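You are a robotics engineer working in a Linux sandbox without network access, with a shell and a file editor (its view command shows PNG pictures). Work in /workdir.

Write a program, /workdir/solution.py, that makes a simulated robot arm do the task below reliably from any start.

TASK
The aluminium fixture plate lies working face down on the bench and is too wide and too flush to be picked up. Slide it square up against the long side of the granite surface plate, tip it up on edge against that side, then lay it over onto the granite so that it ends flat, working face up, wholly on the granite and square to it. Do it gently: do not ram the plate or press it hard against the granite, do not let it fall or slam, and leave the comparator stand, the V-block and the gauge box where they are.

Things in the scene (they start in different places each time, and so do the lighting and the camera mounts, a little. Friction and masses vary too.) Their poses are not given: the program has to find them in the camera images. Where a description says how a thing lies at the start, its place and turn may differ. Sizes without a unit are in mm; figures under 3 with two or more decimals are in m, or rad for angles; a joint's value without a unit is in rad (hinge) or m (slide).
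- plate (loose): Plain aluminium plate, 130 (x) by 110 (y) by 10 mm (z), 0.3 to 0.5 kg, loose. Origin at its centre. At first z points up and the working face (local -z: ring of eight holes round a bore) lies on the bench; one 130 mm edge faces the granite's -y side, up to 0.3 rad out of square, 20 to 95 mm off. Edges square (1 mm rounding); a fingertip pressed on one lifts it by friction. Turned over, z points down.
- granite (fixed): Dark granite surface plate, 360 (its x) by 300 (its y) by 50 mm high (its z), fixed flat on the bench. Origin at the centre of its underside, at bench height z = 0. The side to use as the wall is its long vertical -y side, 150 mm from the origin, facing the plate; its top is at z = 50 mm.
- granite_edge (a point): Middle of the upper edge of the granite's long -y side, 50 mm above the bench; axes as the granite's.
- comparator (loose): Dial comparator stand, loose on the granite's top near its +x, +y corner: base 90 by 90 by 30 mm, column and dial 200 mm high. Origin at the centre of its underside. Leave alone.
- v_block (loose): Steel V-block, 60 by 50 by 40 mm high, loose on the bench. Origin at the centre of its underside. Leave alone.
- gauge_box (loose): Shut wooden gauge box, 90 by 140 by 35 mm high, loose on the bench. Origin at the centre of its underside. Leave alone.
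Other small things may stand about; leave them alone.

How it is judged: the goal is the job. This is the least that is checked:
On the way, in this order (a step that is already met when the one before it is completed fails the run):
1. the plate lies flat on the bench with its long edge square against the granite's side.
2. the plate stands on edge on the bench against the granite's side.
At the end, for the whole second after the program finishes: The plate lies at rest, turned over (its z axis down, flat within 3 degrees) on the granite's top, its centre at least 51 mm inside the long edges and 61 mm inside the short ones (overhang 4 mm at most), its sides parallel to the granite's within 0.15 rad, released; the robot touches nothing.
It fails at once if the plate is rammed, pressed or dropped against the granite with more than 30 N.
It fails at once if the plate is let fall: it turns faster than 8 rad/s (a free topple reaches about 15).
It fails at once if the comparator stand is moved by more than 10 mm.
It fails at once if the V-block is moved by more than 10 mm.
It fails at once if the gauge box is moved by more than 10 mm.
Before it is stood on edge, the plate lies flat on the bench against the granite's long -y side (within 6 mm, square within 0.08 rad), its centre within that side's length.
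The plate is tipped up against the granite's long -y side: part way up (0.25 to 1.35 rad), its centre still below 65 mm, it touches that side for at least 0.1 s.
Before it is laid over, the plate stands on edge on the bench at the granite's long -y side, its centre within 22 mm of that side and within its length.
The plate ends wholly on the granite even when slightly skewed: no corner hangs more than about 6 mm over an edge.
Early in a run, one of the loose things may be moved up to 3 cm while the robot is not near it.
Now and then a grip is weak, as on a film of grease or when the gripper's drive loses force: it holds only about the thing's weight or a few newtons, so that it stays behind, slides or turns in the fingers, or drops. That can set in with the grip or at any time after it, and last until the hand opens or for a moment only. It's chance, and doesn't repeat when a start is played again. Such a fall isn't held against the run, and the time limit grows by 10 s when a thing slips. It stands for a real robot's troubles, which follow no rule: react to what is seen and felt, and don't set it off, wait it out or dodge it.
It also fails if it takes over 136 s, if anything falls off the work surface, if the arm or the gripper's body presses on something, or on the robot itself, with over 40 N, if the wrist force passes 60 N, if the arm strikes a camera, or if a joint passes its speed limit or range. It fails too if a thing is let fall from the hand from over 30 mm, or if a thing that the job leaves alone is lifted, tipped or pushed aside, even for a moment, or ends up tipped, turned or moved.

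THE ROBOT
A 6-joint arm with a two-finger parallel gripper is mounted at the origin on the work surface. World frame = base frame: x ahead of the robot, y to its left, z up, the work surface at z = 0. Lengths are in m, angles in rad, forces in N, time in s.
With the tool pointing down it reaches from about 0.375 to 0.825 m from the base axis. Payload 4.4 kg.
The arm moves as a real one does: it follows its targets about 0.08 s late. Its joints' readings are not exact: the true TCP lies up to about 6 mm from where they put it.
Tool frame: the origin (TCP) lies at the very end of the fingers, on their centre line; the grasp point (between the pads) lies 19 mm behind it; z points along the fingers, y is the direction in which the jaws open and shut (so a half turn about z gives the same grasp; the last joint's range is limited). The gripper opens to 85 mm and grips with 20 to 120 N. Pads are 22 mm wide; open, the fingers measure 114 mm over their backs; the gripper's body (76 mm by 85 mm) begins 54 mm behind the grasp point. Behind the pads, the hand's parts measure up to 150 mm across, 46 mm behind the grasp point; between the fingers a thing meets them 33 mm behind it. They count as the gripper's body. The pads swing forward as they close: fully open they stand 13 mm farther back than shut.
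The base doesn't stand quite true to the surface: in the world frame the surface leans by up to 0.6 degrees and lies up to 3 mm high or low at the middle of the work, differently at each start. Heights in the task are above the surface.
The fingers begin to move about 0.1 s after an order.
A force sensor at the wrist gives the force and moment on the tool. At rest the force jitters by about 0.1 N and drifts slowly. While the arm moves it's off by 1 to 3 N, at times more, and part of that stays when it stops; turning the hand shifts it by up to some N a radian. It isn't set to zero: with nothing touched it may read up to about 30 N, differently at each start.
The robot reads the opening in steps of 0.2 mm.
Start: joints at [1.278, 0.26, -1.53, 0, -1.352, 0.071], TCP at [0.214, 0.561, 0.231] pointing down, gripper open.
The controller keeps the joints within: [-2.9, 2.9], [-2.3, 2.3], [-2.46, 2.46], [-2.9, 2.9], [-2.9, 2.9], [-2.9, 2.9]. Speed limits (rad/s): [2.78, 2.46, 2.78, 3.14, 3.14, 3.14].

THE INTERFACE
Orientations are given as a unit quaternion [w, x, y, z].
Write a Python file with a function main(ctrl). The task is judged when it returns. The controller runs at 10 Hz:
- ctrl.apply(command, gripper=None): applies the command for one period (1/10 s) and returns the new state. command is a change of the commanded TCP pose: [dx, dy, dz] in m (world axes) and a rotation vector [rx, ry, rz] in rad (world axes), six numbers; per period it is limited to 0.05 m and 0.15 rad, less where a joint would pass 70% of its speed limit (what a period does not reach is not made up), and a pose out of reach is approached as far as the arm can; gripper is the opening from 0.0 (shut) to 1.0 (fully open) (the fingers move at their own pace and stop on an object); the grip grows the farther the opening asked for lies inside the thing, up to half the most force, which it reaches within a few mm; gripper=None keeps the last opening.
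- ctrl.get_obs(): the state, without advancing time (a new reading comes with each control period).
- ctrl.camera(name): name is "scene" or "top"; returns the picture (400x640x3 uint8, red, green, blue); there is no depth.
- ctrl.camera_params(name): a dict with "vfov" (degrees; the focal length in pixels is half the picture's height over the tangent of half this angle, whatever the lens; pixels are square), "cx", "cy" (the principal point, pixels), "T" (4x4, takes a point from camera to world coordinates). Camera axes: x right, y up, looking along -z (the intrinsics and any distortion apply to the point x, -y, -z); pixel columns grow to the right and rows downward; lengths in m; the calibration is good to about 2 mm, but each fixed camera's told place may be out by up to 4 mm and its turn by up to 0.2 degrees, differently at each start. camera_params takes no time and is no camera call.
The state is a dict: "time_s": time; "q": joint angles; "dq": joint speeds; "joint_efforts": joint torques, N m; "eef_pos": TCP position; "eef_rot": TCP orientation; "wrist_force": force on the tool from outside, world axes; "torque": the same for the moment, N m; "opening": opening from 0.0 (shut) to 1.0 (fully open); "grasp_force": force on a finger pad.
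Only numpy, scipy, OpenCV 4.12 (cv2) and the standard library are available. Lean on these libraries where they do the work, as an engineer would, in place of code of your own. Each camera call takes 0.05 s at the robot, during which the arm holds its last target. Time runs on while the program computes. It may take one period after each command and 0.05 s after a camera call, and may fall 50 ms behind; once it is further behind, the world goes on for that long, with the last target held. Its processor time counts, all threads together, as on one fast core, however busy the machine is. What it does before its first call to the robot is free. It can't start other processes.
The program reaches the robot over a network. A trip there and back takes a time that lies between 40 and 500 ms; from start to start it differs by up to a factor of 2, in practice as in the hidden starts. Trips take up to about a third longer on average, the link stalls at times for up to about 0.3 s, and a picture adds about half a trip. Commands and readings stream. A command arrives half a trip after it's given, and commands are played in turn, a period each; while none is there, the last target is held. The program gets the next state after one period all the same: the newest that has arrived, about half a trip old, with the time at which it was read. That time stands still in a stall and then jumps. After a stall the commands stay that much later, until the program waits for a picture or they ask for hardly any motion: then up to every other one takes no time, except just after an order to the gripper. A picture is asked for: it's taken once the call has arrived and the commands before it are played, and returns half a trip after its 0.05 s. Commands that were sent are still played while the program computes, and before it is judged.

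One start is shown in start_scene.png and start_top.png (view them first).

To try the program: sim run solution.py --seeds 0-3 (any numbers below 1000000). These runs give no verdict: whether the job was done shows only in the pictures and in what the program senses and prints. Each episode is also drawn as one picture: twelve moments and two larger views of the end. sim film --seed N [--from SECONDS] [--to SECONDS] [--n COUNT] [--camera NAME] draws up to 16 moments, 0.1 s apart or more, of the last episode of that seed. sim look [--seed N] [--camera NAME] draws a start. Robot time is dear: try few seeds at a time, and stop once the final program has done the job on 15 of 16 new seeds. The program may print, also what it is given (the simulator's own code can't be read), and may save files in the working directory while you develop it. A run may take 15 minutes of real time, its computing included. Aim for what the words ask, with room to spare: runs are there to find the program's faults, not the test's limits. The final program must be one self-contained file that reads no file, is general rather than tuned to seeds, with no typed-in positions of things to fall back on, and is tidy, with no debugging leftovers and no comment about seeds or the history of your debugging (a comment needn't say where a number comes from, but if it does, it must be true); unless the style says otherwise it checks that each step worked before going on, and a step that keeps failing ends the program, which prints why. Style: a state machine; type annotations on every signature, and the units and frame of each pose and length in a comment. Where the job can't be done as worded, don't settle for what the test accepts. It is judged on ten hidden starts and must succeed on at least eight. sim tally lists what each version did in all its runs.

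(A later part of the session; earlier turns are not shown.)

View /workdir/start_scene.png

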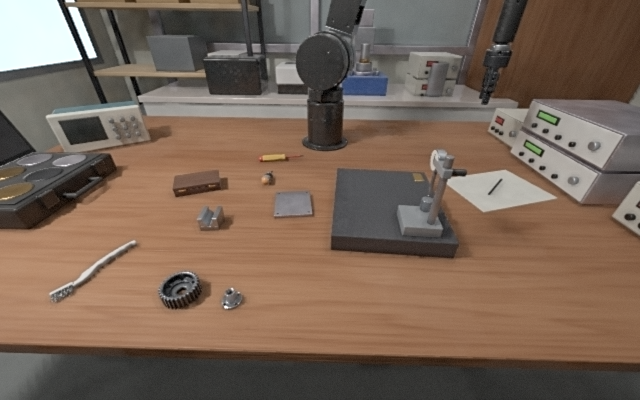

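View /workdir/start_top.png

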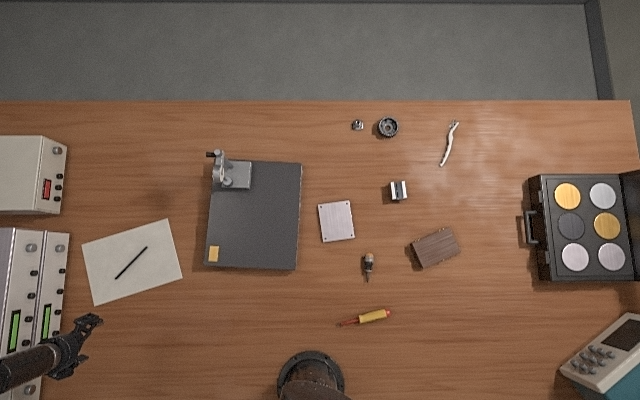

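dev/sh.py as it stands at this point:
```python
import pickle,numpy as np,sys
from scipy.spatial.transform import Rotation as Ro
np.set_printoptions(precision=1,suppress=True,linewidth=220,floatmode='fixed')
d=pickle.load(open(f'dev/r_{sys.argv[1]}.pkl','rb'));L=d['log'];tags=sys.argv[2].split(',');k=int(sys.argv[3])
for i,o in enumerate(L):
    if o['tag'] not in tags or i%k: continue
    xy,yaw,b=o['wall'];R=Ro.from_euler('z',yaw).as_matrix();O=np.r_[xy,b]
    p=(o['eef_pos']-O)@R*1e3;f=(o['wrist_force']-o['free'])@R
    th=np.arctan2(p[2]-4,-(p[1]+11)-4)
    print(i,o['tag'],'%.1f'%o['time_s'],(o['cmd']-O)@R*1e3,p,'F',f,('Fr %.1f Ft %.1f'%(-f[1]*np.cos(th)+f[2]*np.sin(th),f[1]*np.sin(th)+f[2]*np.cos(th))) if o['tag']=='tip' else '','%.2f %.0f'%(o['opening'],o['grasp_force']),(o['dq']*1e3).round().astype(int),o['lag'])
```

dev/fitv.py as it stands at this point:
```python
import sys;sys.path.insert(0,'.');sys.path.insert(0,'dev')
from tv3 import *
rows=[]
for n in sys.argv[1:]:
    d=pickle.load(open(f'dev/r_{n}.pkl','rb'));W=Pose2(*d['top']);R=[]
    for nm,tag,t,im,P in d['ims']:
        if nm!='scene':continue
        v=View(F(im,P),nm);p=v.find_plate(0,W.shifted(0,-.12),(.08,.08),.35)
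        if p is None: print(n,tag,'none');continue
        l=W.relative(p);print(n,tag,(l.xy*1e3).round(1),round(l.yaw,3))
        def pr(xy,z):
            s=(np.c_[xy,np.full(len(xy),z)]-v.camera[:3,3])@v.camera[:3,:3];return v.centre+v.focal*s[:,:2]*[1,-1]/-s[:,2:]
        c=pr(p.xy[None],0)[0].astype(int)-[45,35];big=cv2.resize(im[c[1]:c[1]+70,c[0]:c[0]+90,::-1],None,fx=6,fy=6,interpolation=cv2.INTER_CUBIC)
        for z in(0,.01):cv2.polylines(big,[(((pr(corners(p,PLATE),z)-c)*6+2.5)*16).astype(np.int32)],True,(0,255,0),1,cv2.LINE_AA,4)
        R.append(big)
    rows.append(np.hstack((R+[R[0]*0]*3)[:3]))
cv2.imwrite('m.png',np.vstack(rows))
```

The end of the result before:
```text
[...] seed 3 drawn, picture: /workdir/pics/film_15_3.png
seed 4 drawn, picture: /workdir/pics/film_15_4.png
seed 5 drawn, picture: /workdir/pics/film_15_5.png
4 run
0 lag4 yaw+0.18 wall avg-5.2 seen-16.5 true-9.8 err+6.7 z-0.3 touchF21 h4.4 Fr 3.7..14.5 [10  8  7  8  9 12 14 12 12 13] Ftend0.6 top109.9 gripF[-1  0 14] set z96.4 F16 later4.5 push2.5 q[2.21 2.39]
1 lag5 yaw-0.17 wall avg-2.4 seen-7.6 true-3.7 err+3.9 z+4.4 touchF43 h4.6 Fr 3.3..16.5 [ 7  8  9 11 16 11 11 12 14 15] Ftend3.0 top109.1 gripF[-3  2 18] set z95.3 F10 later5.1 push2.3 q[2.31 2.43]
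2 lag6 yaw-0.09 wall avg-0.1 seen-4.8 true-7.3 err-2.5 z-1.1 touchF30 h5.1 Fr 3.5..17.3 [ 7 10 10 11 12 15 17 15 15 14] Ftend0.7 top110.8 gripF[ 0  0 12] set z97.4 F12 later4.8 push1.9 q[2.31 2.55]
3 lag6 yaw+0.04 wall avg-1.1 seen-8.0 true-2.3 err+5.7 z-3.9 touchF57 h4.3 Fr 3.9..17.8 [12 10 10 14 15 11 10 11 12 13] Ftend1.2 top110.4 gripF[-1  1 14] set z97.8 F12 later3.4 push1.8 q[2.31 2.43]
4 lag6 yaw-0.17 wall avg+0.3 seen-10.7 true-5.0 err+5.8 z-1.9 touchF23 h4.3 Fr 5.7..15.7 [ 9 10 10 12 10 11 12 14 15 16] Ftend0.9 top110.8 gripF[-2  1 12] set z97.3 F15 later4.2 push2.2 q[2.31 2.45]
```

```bash
cd /workdir; for n in 3 1; do python3 dev/sh.py $n land 1 | tail -n +22 | cut -c1-120 | head -90 | awk 'NR%1==0' | tail -n 70; echo; done; sed -i 's/l=W.relative(p);/db=p.doubt;p=p.pose;l=W.relative(p);/; s/round(l.yaw,3))/round(l.yaw,3),round(db*1e3,1))/; s/(R+\[R\[0\]\*0\]\*3)\[:3\]/[R[0],R[-2],R[-1]]/' dev/fitv.py; python3 dev/fitv.py 1 2 3 4
```

View /workdir/m.png

```text
73 land 10.3 [ -56.0 -204.7    9.1] [ -54.5 -204.4   12.7] F [ 5.9 -1.3  0.3]  0.50 0 [ 1  1  0 -1  5  1] 6
74 land 10.5 [ -56.0 -204.7    8.8] [ -54.9 -204.3   11.6] F [ 5.5 -1.1  0.7]  0.50 0 [-1 23  0  0  6  2] 6
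75 land 10.6 [ -56.0 -204.7    8.6] [ -55.3 -204.2   10.9] F [ 5.8 -0.9  0.2]  0.50 0 [ 0 19  2  0  3  0] 6
76 land 10.7 [ -56.0 -204.7    8.3] [ -55.7 -204.2   10.1] F [ 5.9 -1.3  0.0]  0.50 0 [ 2 13  0 -1  5  0] 6
77 land 10.8 [ -56.0 -204.7    8.1] [ -55.7 -204.2    9.7] F [ 5.8 -1.1  0.2]  0.50 0 [-2  1  0  0  3  0] 6
78 land 10.9 [ -56.0 -204.7    7.8] [ -55.6 -204.2    9.7] F [ 5.8 -1.1  0.2]  0.50 0 [ 1  0  0 -1  2  0] 6
79 land 11.0 [ -56.0 -204.7    7.6] [ -55.5 -204.2    9.7] F [ 5.9 -1.1  0.2]  0.50 0 [ 1  0  0 -1  5  1] 6
80 land 11.1 [ -56.0 -204.7    7.4] [ -55.4 -204.2    9.7] F [ 6.1 -1.0  0.0]  0.50 0 [-1  1  0  0  5 -1] 6
81 land 11.2 [ -56.0 -204.7    7.1] [ -55.2 -204.3    9.6] F [ 6.1 -1.1  0.3]  0.50 0 [-2  6 -1  0  5  1] 6
82 land 11.2 [ -56.0 -204.7    6.9] [ -55.2 -204.3    9.6] F [ 6.1 -1.1  0.3]  0.50 0 [-2  6 -1  0  5  1] 6
83 land 11.3 [ -56.0 -204.7    6.9] [ -55.4 -204.2    9.1] F [ 6.0 -1.0  0.0]  0.50 0 [ 0 11  0  0  4 -1] 6
84 land 11.5 [ -56.0 -204.7    6.6] [ -55.5 -204.2    8.3] F [ 5.8 -1.1  0.1]  0.50 0 [ 0  5  0 -1  8  1] 6
85 land 11.6 [ -56.0 -204.7    6.4] [ -55.5 -204.2    8.1] F [ 5.8 -1.0  0.3]  0.50 0 [ 1  6 -8  0 13 -1] 6
86 land 11.7 [ -56.0 -204.7    6.1] [ -56.2 -204.1    7.4] F [ 5.7 -1.3  0.1]  0.50 0 [ -1   5 -10   1   3   0] 6
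87 land 11.8 [ -56.0 -204.7    5.9] [ -56.5 -204.1    7.1] F [ 5.7 -1.0  0.1]  0.50 0 [-1  2  2  1  5  0] 6
88 land 11.9 [ -56.0 -204.7    5.6] [ -56.5 -204.1    7.0] F [ 5.8 -1.0  0.1]  0.50 0 [ 0 -1  0  1  3 -2] 6
89 land 12.0 [ -56.0 -204.7    5.4] [ -56.3 -204.1    7.0] F [ 6.0 -1.0  0.1]  0.50 0 [1 3 0 1 4 0] 6
90 land 12.1 [ -56.0 -204.7    5.2] [ -56.3 -204.1    6.8] F [ 5.9 -1.1  0.2]  0.50 0 [0 7 1 1 5 0] 6
91 land 12.2 [ -56.0 -204.7    4.9] [ -56.3 -204.1    6.5] F [ 5.9 -1.1  0.3]  0.50 0 [-2  8  2  0  6  0] 6
92 land 12.3 [ -56.0 -204.7    4.7] [ -56.4 -204.1    6.1] F [ 6.1 -1.1  0.1]  0.50 0 [ 0  6 -1 -1  5 -1] 6
93 land 12.4 [ -56.0 -204.7    4.4] [ -56.3 -204.1    5.8] F [ 5.9 -1.3  0.3]  0.50 0 [1 6 0 0 4 0] 6
94 land 12.5 [ -56.0 -204.7    4.2] [ -56.3 -204.1    5.6] F [ 5.7 -1.1  0.2]  0.50 0 [ 1  5  2 -1  6  0] 6
95 land 12.6 [ -56.0 -204.7    3.9] [ -56.3 -204.1    5.5] F [ 6.0 -1.1  0.3]  0.50 0 [1 4 0 0 6 1] 6
96 land 12.7 [ -56.0 -204.7    3.7] [ -56.2 -204.1    5.3] F [ 5.8 -0.9  0.2]  0.50 0 [ 0  4 -2  0  5  2] 6
97 land 12.8 [ -56.0 -204.7    3.4] [ -56.2 -204.1    5.1] F [ 5.8 -1.2  0.1]  0.50 0 [ 1  5 -2  1  4  0] 6
98 land 12.9 [ -56.0 -204.7    3.2] [ -56.2 -204.1    4.9] F [ 5.9 -1.0  0.0]  0.50 0 [1 6 0 1 4 1] 6
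99 land 13.0 [ -56.0 -204.7    3.0] [ -56.2 -204.1    4.6] F [ 6.0 -1.0  0.2]  0.50 0 [0 4 1 0 6 2] 6
100 land 13.1 [ -56.0 -204.7    2.7] [ -56.1 -204.1    4.3] F [ 5.8 -1.2  0.1]  0.50 0 [ 1  5 -1  0  7  0] 6
101 land 13.2 [ -56.0 -204.7    2.5] [ -56.1 -204.1    4.1] F [ 5.7 -0.8  0.3]  0.50 0 [-1  4  0  0  5 -1] 6
102 land 13.2 [ -56.0 -204.7    2.2] [ -56.1 -204.1    4.0] F [ 5.9 -1.1  0.2]  0.50 0 [-1  4  2  0  6 -1] 6
103 land 13.3 [ -56.0 -204.7    2.0] [ -56.1 -204.1    3.8] F [ 5.8 -1.1  0.3]  0.50 0 [-1  5  0  0  3  0] 6
104 land 13.4 [ -56.0 -204.7    1.7] [ -56.0 -204.1    3.6] F [ 6.0 -1.0  0.1]  0.50 0 [0 5 2 0 5 0] 6
105 land 13.5 [ -56.0 -204.7    1.5] [ -56.0 -204.1    3.3] F [ 5.8 -1.0 -0.0]  0.50 0 [ 0  6 -1 -2  4  1] 6
106 land 13.7 [ -56.0 -204.7    1.2] [ -56.0 -204.1    3.0] F [ 6.0 -1.1  0.3]  0.50 0 [0 4 0 1 5 0] 6
107 land 13.8 [ -56.0 -204.7    1.0] [ -56.0 -204.1    2.8] F [ 5.6 -1.3  0.3]  0.50 0 [ 1  5 -1 -2  6 -1] 6
108 land 13.9 [ -56.0 -204.7    0.8] [ -56.0 -204.3    2.6] F [ 5.8 -1.1  0.1]  0.50 0 [-7  5  1  0  5  2] 6
109 land 14.0 [ -56.0 -204.7    0.5] [ -56.0 -204.6    2.4] F [ 5.9 -1.1  0.2]  0.50 0 [-4  6 -2  1  8  1] 6
110 land 14.1 [ -56.0 -204.7    0.3] [ -56.0 -204.6    2.1] F [ 5.7 -0.8  0.3]  0.50 0 [0 6 1 0 6 0] 6
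111 land 14.2 [ -56.0 -204.7    0.0] [ -56.0 -204.6    1.8] F [ 5.8 -0.8  0.0]  0.50 0 [0 5 1 0 6 0] 6
112 land 14.3 [ -56.0 -204.7   -0.2] [ -56.0 -204.6    1.6] F [ 5.9 -0.9  0.2]  0.50 0 [ 0  4 -1 -1  8  1] 6
113 land 14.4 [ -56.0 -204.7   -0.5] [ -56.0 -204.6    1.4] F [ 5.9 -0.8  0.2]  0.50 0 [1 7 0 0 6 0] 6
114 land 14.5 [ -56.0 -204.7   -0.7] [ -55.9 -204.6    1.1] F [ 5.9 -0.8  0.1]  0.50 0 [ 1  5  1  0  6 -1] 6
115 land 14.6 [ -56.0 -204.7   -1.0] [ -55.9 -204.6    0.9] F [ 5.9 -0.9  0.3]  0.50 0 [0 6 0 1 5 1] 6
116 land 14.7 [ -56.0 -204.7   -1.2] [ -55.9 -204.6    0.7] F [ 5.7 -0.9  0.2]  0.50 0 [0 3 0 0 5 2] 6
117 land 14.8 [ -56.0 -204.7   -1.4] [ -55.9 -204.6    0.4] F [ 5.8 -1.1  0.2]  0.50 0 [ 0  4 -1  0  6  0] 6
118 land 14.9 [ -56.0 -204.7   -1.7] [ -55.8 -204.6    0.2] F [ 5.6 -1.2  0.1]  0.50 0 [-1  4 -1  1  3  0] 6
119 land 14.9 [ -56.0 -204.7   -1.9] [ -55.8 -204.6    0.1] F [ 5.7 -1.1  0.3]  0.50 0 [ 1  4 -2  0  5 -1] 6
120 land 14.9 [ -56.0 -204.7   -2.2] [ -55.8 -204.6    0.1] F [ 5.7 -1.1  0.3]  0.50 0 [ 1  4 -2  0  5 -1] 6
121 land 15.1 [ -56.0 -204.7   -2.2] [ -55.8 -204.6   -0.3] F [ 5.9 -1.2  0.2]  0.50 0 [-1  5  0  0  5  0] 6
122 land 15.2 [ -56.0 -204.7   -2.4] [ -55.8 -204.6   -0.5] F [ 6.0 -1.1  0.3]  0.50 0 [ 0  5  0  0  6 -2] 6
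123 land 15.4 [ -56.0 -204.7   -2.7] [ -55.8 -204.6   -0.9] F [ 5.9 -0.9  0.3]  0.50 0 [1 3 1 2 4 0] 6
124 land 15.5 [ -56.0 -204.7   -2.9] [ -55.7 -204.7   -1.0] F [ 5.9 -1.0  0.3]  0.50 0 [ 0  3 -1 -2 14  0] 6
125 land 15.6 [ -56.0 -204.7   -3.2] [ -55.6 -204.7   -1.3] F [ 5.9 -0.8  0.2]  0.50 0 [0 7 1 1 3 1] 6
126 land 15.6 [ -56.0 -204.7   -3.4] [ -55.7 -204.7   -1.4] F [ 6.1 -1.0  0.4]  0.50 0 [-1  9  0  1  4 -2] 6
127 land 15.7 [ -56.0 -204.7   -3.6] [ -55.8 -204.6   -1.6] F [ 6.1 -1.2  0.2]  0.50 0 [ 0  3 -1 -1  3 -1] 6
128 land 15.8 [ -56.0 -204.7   -3.9] [ -55.7 -204.7   -1.8] F [ 6.0 -1.0  0.4]  0.50 0 [ 1  3 -1  1  5 21] 6
129 land 15.9 [ -56.0 -204.7   -4.1] [ -55.6 -204.7   -2.0] F [ 6.0 -1.1  0.4]  0.50 0 [0 5 0 2 7 1] 6
130 land 16.1 [ -56.0 -204.7   -4.4] [ -55.6 -204.7   -2.4] F [ 5.8 -1.1  0.3]  0.50 0 [-1  5  1  1  6  1] 6
131 land 16.2 [ -56.0 -204.7   -4.6] [ -55.6 -204.7   -2.7] F [ 5.9 -1.1  0.4]  0.50 0 [0 4 0 0 2 1] 6
132 land 16.3 [ -56.0 -204.7   -4.9] [ -55.6 -204.7   -2.8] F [ 5.7 -1.1  0.4]  0.50 0 [ 0  3  0 -1  6 -1] 6
133 land 16.4 [ -56.0 -204.7   -5.1] [ -55.5 -204.7   -3.0] F [ 5.7 -1.2  0.2]  0.50 0 [0 5 2 1 8 1] 6
134 land 16.5 [ -56.0 -204.7   -5.4] [ -55.4 -204.7   -3.4] F [ 5.9 -1.2  0.2]  0.50 0 [ 1 11  0 -1  8 -1] 6
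135 land 16.6 [ -56.0 -204.7   -5.6] [ -55.6 -204.7   -3.8] F [ 5.8 -1.1  0.3]  0.50 0 [1 6 1 0 7 1] 6
136 land 16.7 [ -56.0 -204.7   -5.8] [ -55.6 -204.7   -4.1] F [ 5.8 -1.2  0.3]  0.50 0 [ 0  6 -2  0  5  0] 6
137 land 16.8 [ -56.0 -204.7   -6.1] [ -55.6 -204.7   -4.2] F [ 5.6 -1.2  0.3]  0.50 0 [ 0  2  1 -1 -1 -1] 6
138 land 16.9 [ -56.0 -204.7   -6.3] [ -55.6 -204.7   -4.2] F [ 5.8 -1.1  0.1]  0.50 0 [1 2 0 1 1 0] 6
139 land 17.0 [ -56.0 -204.7   -6.6] [ -55.6 -204.7   -4.2] F [ 5.8 -1.2  0.2]  0.50 0 [1 2 0 2 0 0] 6
140 land 17.1 [ -56.0 -204.7   -6.8] [ -55.0 -204.8   -4.4] F [ 6.2 -1.1  0.3]  0.50 0 [ 0 10  0  1 19 -1] 6
141 land 17.2 [ -56.0 -204.7   -7.1] [ -55.3 -204.7   -5.0] F [ 6.2 -1.2  0.3]  0.50 0 [ 1 13  0 -1  4 -2] 6
142 land 17.3 [ -56.0 -204.7   -7.3] [ -55.5 -204.7   -5.5] F [ 6.2 -0.9  0.2]  0.50 0 [ 0  9  1  2  3 -1] 6

53 land 7.8 [ -23.4 -208.6   12.0] [ -26.3 -208.0   15.8] F [-13.9  -2.4  -5.7]  0.50 0 [ -7 152 -14   0 158   1] 5
54 land 7.9 [ -23.4 -208.6   12.0] [ -26.0 -208.2   10.6] F [-14.3  -2.0  -5.3]  0.50 0 [ 0 43 -3 -1 63 -2] 5
55 land 8.0 [ -23.4 -208.6   12.0] [ -25.2 -208.3   10.2] F [-13.8  -2.2  -4.6]  0.50 0 [ 1 -1  0  0 19  0] 5
56 land 8.1 [ -23.4 -208.6   12.0] [ -25.1 -208.3   10.2] F [-14.2  -2.3  -5.0]  0.50 0 [-1 -6  0  1  0  0] 5
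57 land 8.2 [ -23.4 -208.6   11.7] [ -24.5 -208.4   11.0] F [-13.9  -2.3  -4.8]  0.50 0 [  1 -20   1  -1   1   0] 5
58 land 8.3 [ -23.4 -208.6   11.4] [ -24.3 -208.4   11.3] F [-13.9  -2.0  -4.8]  0.50 0 [ -1 -23   2   1   1   0] 5
59 land 8.3 [ -23.4 -208.6   11.1] [ -23.7 -208.4   12.1] F [-14.3  -2.4  -5.0]  0.50 0 [  1 -20   1   0  -1  -1] 5
60 land 8.5 [ -23.4 -208.6   10.8] [ -23.2 -208.5   12.8] F [-14.1  -2.4  -4.9]  0.50 0 [1 0 1 3 0 0] 5
61 land 8.6 [ -23.4 -208.6   10.5] [ -23.2 -208.5   12.8] F [-14.2  -2.5  -4.9]  0.50 0 [0 0 0 0 1 0] 5
62 land 8.7 [ -23.4 -208.6   10.2] [ -23.2 -208.5   12.8] F [-14.2  -2.3  -5.1]  0.50 0 [ 2 -1 -1  0 24  1] 5
63 land 8.8 [ -23.4 -208.6    9.9] [ -22.5 -208.6   12.8] F [-14.3  -2.4  -4.9]  0.50 0 [-1 -1  1  0  4  0] 5
64 land 8.9 [ -23.4 -208.6    9.7] [ -22.2 -208.6   12.8] F [-14.2  -2.4  -5.2]  0.50 0 [-1  0 -2  0  7  1] 5
65 land 9.0 [ -23.4 -208.6    9.4] [ -22.0 -208.6   12.8] F [-14.4  -2.6  -4.8]  0.50 0 [0 1 1 0 5 0] 5
66 land 9.1 [ -23.4 -208.6    9.1] [ -21.9 -208.6   12.8] F [-14.0  -2.5  -4.8]  0.50 0 [ 0  1 -1  1  6 -1] 5
67 land 9.2 [ -23.4 -208.6    8.8] [ -21.9 -208.6   12.4] F [-14.1  -2.4  -4.4]  0.50 0 [ 0 16  0  3  7  0] 5
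68 land 9.3 [ -23.4 -208.6    8.5] [ -22.4 -208.6   11.4] F [-14.1  -2.6  -4.8]  0.50 0 [ 1 24  0 -1  5 -1] 5
69 land 9.4 [ -23.4 -208.6    8.2] [ -22.9 -208.5   10.5] F [-14.0  -2.6  -4.8]  0.50 0 [ 0 20 -1  2  5  0] 5
70 land 9.5 [ -23.4 -208.6    7.9] [ -23.2 -208.5    9.6] F [-14.3  -2.5  -4.6]  0.50 0 [-1  8  0  1  7  0] 5
71 land 9.6 [ -23.4 -208.6    7.6] [ -23.1 -208.5    9.5] F [-14.0  -2.7  -4.9]  0.50 0 [1 4 0 0 5 0] 5
72 land 9.7 [ -23.4 -208.6    7.3] [ -23.0 -208.5    9.4] F [-13.9  -2.7  -4.7]  0.50 0 [1 1 0 0 7 1] 5
73 land 9.8 [ -23.4 -208.6    7.0] [ -22.8 -208.5    9.2] F [-14.0  -2.6  -4.7]  0.50 0 [ 1  5  1 -1  6  1] 5
74 land 9.9 [ -23.4 -208.6    6.7] [ -22.8 -208.5    8.8] F [-14.0  -2.5  -4.7]  0.50 0 [-1  6  0  2  8  1] 5
75 land 10.0 [ -23.4 -208.6    6.4] [ -23.5 -208.5    8.2] F [-14.3  -2.6  -5.0]  0.50 0 [  0   7 -12  -2   4   0] 5
76 land 10.1 [ -23.4 -208.6    6.1] [ -24.1 -208.4    7.5] F [-14.0  -2.3  -4.9]  0.50 0 [ 0  7 -1  0  7  0] 5
77 land 10.2 [ -23.4 -208.6    5.8] [ -24.0 -208.4    7.2] F [-14.2  -2.2  -4.9]  0.50 0 [-1  5  2 -1  7  0] 5
78 land 10.3 [ -23.4 -208.6    5.5] [ -24.0 -208.4    7.0] F [-14.5  -2.7  -4.8]  0.50 0 [-2  5  2  1  8 -1] 5
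79 land 10.4 [ -23.4 -208.6    5.3] [ -23.9 -208.4    6.8] F [-14.3  -2.3  -4.9]  0.50 0 [-1  6  1  0  7  1] 5
80 land 10.5 [ -23.4 -208.6    5.0] [ -23.9 -208.4    6.5] F [-14.3  -2.5  -4.9]  0.50 0 [ 2  8  0 -1  8 -1] 5
81 land 10.6 [ -23.4 -208.6    4.7] [ -23.9 -208.4    6.2] F [-14.1  -2.6  -4.7]  0.50 0 [-1  6  2  0  5  0] 5
82 land 10.7 [ -23.4 -208.6    4.4] [ -23.8 -208.4    5.9] F [-14.2  -2.6  -4.9]  0.50 0 [-2  8  0  1  6 -2] 5
83 land 10.8 [ -23.4 -208.6    4.1] [ -23.8 -208.4    5.6] F [-14.0  -2.6  -4.8]  0.50 0 [ 0  6  1  0  8 -1] 5
84 land 10.9 [ -23.4 -208.6    3.8] [ -23.8 -208.4    5.4] F [-14.1  -2.2  -4.9]  0.50 0 [ 0  4  2  0  7 -1] 5
85 land 11.0 [ -23.4 -208.6    3.5] [ -23.7 -208.4    5.1] F [-14.0  -2.3  -4.8]  0.50 0 [ 1  7 -1  1  6  0] 5
86 land 11.1 [ -23.4 -208.6    3.2] [ -23.7 -208.4    4.8] F [-14.2  -2.3  -4.6]  0.50 0 [-1  5  1  0  6  0] 5
87 land 11.2 [ -23.4 -208.6    2.9] [ -23.7 -208.4    4.6] F [-14.2  -2.4  -4.8]  0.50 0 [ 0  5 -1  1  8  0] 5
88 land 11.3 [ -23.4 -208.6    2.6] [ -23.6 -208.4    4.3] F [-14.0  -2.5  -5.0]  0.50 0 [-1  7  0  0  7  0] 5
89 land 11.4 [ -23.4 -208.6    2.3] [ -23.6 -208.4    4.0] F [-14.3  -2.3  -4.7]  0.50 0 [ 0  7 -1  0  8 -1] 5
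90 land 11.5 [ -23.4 -208.6    2.0] [ -23.6 -208.4    3.7] F [-14.3  -2.2  -5.0]  0.50 0 [ 0  6 -1  1  6 -1] 5
91 land 11.6 [ -23.4 -208.6    1.7] [ -23.6 -208.4    3.5] F [-14.1  -2.4  -4.9]  0.50 0 [ 0  6 -1  0  8  1] 5
92 land 11.7 [ -23.4 -208.6    1.4] [ -23.5 -208.5    3.1] F [-14.2  -2.3  -4.7]  0.50 0 [-1  7  0 -1  6  2] 5
93 land 11.8 [ -23.4 -208.6    1.1] [ -23.5 -208.5    2.9] F [-14.0  -2.5  -4.7]  0.50 0 [1 6 0 1 6 0] 5
94 land 11.9 [ -23.4 -208.6    0.9] [ -23.5 -208.5    2.6] F [-13.9  -2.6  -4.7]  0.50 0 [ 0  5 -1  1  5 -1] 5
95 land 12.0 [ -23.4 -208.6    0.6] [ -23.4 -208.5    2.3] F [-14.0  -2.5  -5.0]  0.50 0 [ 1  5 -1  1  7 -1] 5
96 land 12.1 [ -23.4 -208.6    0.3] [ -23.4 -208.5    2.1] F [-14.4  -2.2  -1.5]  0.50 2 [ 0  4  1 -1  4  0] 5
97 land 12.2 [ -23.4 -208.6   -2.7] [ -23.4 -208.5   -2.4] F [-15.2  -1.2  12.8]  0.50 9 [ 0  1  1 -1 -1  1] 5
98 land 12.2 [ -23.4 -208.6    0.7] [ -23.4 -208.5   -2.4] F [-15.5  -1.0  14.4]  0.50 10 [ 0 -1 -1  0  2 -1] 5
99 land 12.3 [ -23.4 -208.6    4.8] [ -23.4 -208.5   -2.5] F [-16.9  -0.8  18.9]  0.50 12 [ 0  0  1  1  2 -1] 5
100 land 12.5 [ -23.4 -208.6    8.3] [ -23.4 -208.5   -2.6] F [-18.7   0.0  33.1]  0.50 19 [ 1  2 -1  1  0  0] 5
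101 land 12.6 [ -23.4 -208.6    9.7] [ -23.4 -208.5   -2.6] F [-19.5   0.4  38.0]  0.50 21 [-2 -1  1 -1 -1 -1] 5
102 land 12.7 [ -23.4 -208.6    9.0] [ -23.3 -208.5   -2.4] F [-19.4  -0.9  17.8]  0.50 11 [  0 -16  -3   0   1   0] 5
103 land 12.8 [ -23.4 -208.6    7.2] [ -23.7 -208.4   -1.6] F [-13.8  -2.6  -5.2]  0.50 0 [  0 -43  -2   1 -74   0] 5
104 land 12.9 [ -23.4 -208.6    5.2] [ -25.3 -208.3    1.5] F [-14.2  -2.6  -4.9]  0.50 0 [   0  -88    1   -1 -117   -2
105 land 13.0 [ -23.4 -208.6    3.4] [ -24.4 -208.4    7.8] F [-13.9  -2.5  -4.6]  0.50 0 [ -2 -80   0  -1 -32   0] 5
106 land 13.1 [ -23.4 -208.6    2.7] [ -23.4 -208.5    9.6] F [-13.9  -2.4  -4.9]  0.50 0 [  2 -35   0   0   0   1] 5

1 look [ -23.5 -134.9] -0.184 0.9
1 land [ -23.6 -134.6] -0.179 1.1
1 slide [-12.1 -72.4] -0.136 0.6
2 look [ -46.  -131.2] -0.265 1.5
2 land [ -43.2 -131.7] -0.265 1.8
2 slide [-25.2 -68.8] 0.008 0.1
3 look [ -16.1 -128.6] -0.201 2.8
3 land [ -16.8 -128.6] -0.192 2.7
3 slide [-12.8 -68.4] 0.007 1.0
4 look [   0.2 -110.9] -0.272 4.4
4 land [  -0.5 -110.5] -0.268 4.9
4 look [   0.3 -110.6] -0.275 4.6
4 land [-1.000e-01 -1.107e+02] -0.267 4.7
4 slide none
```

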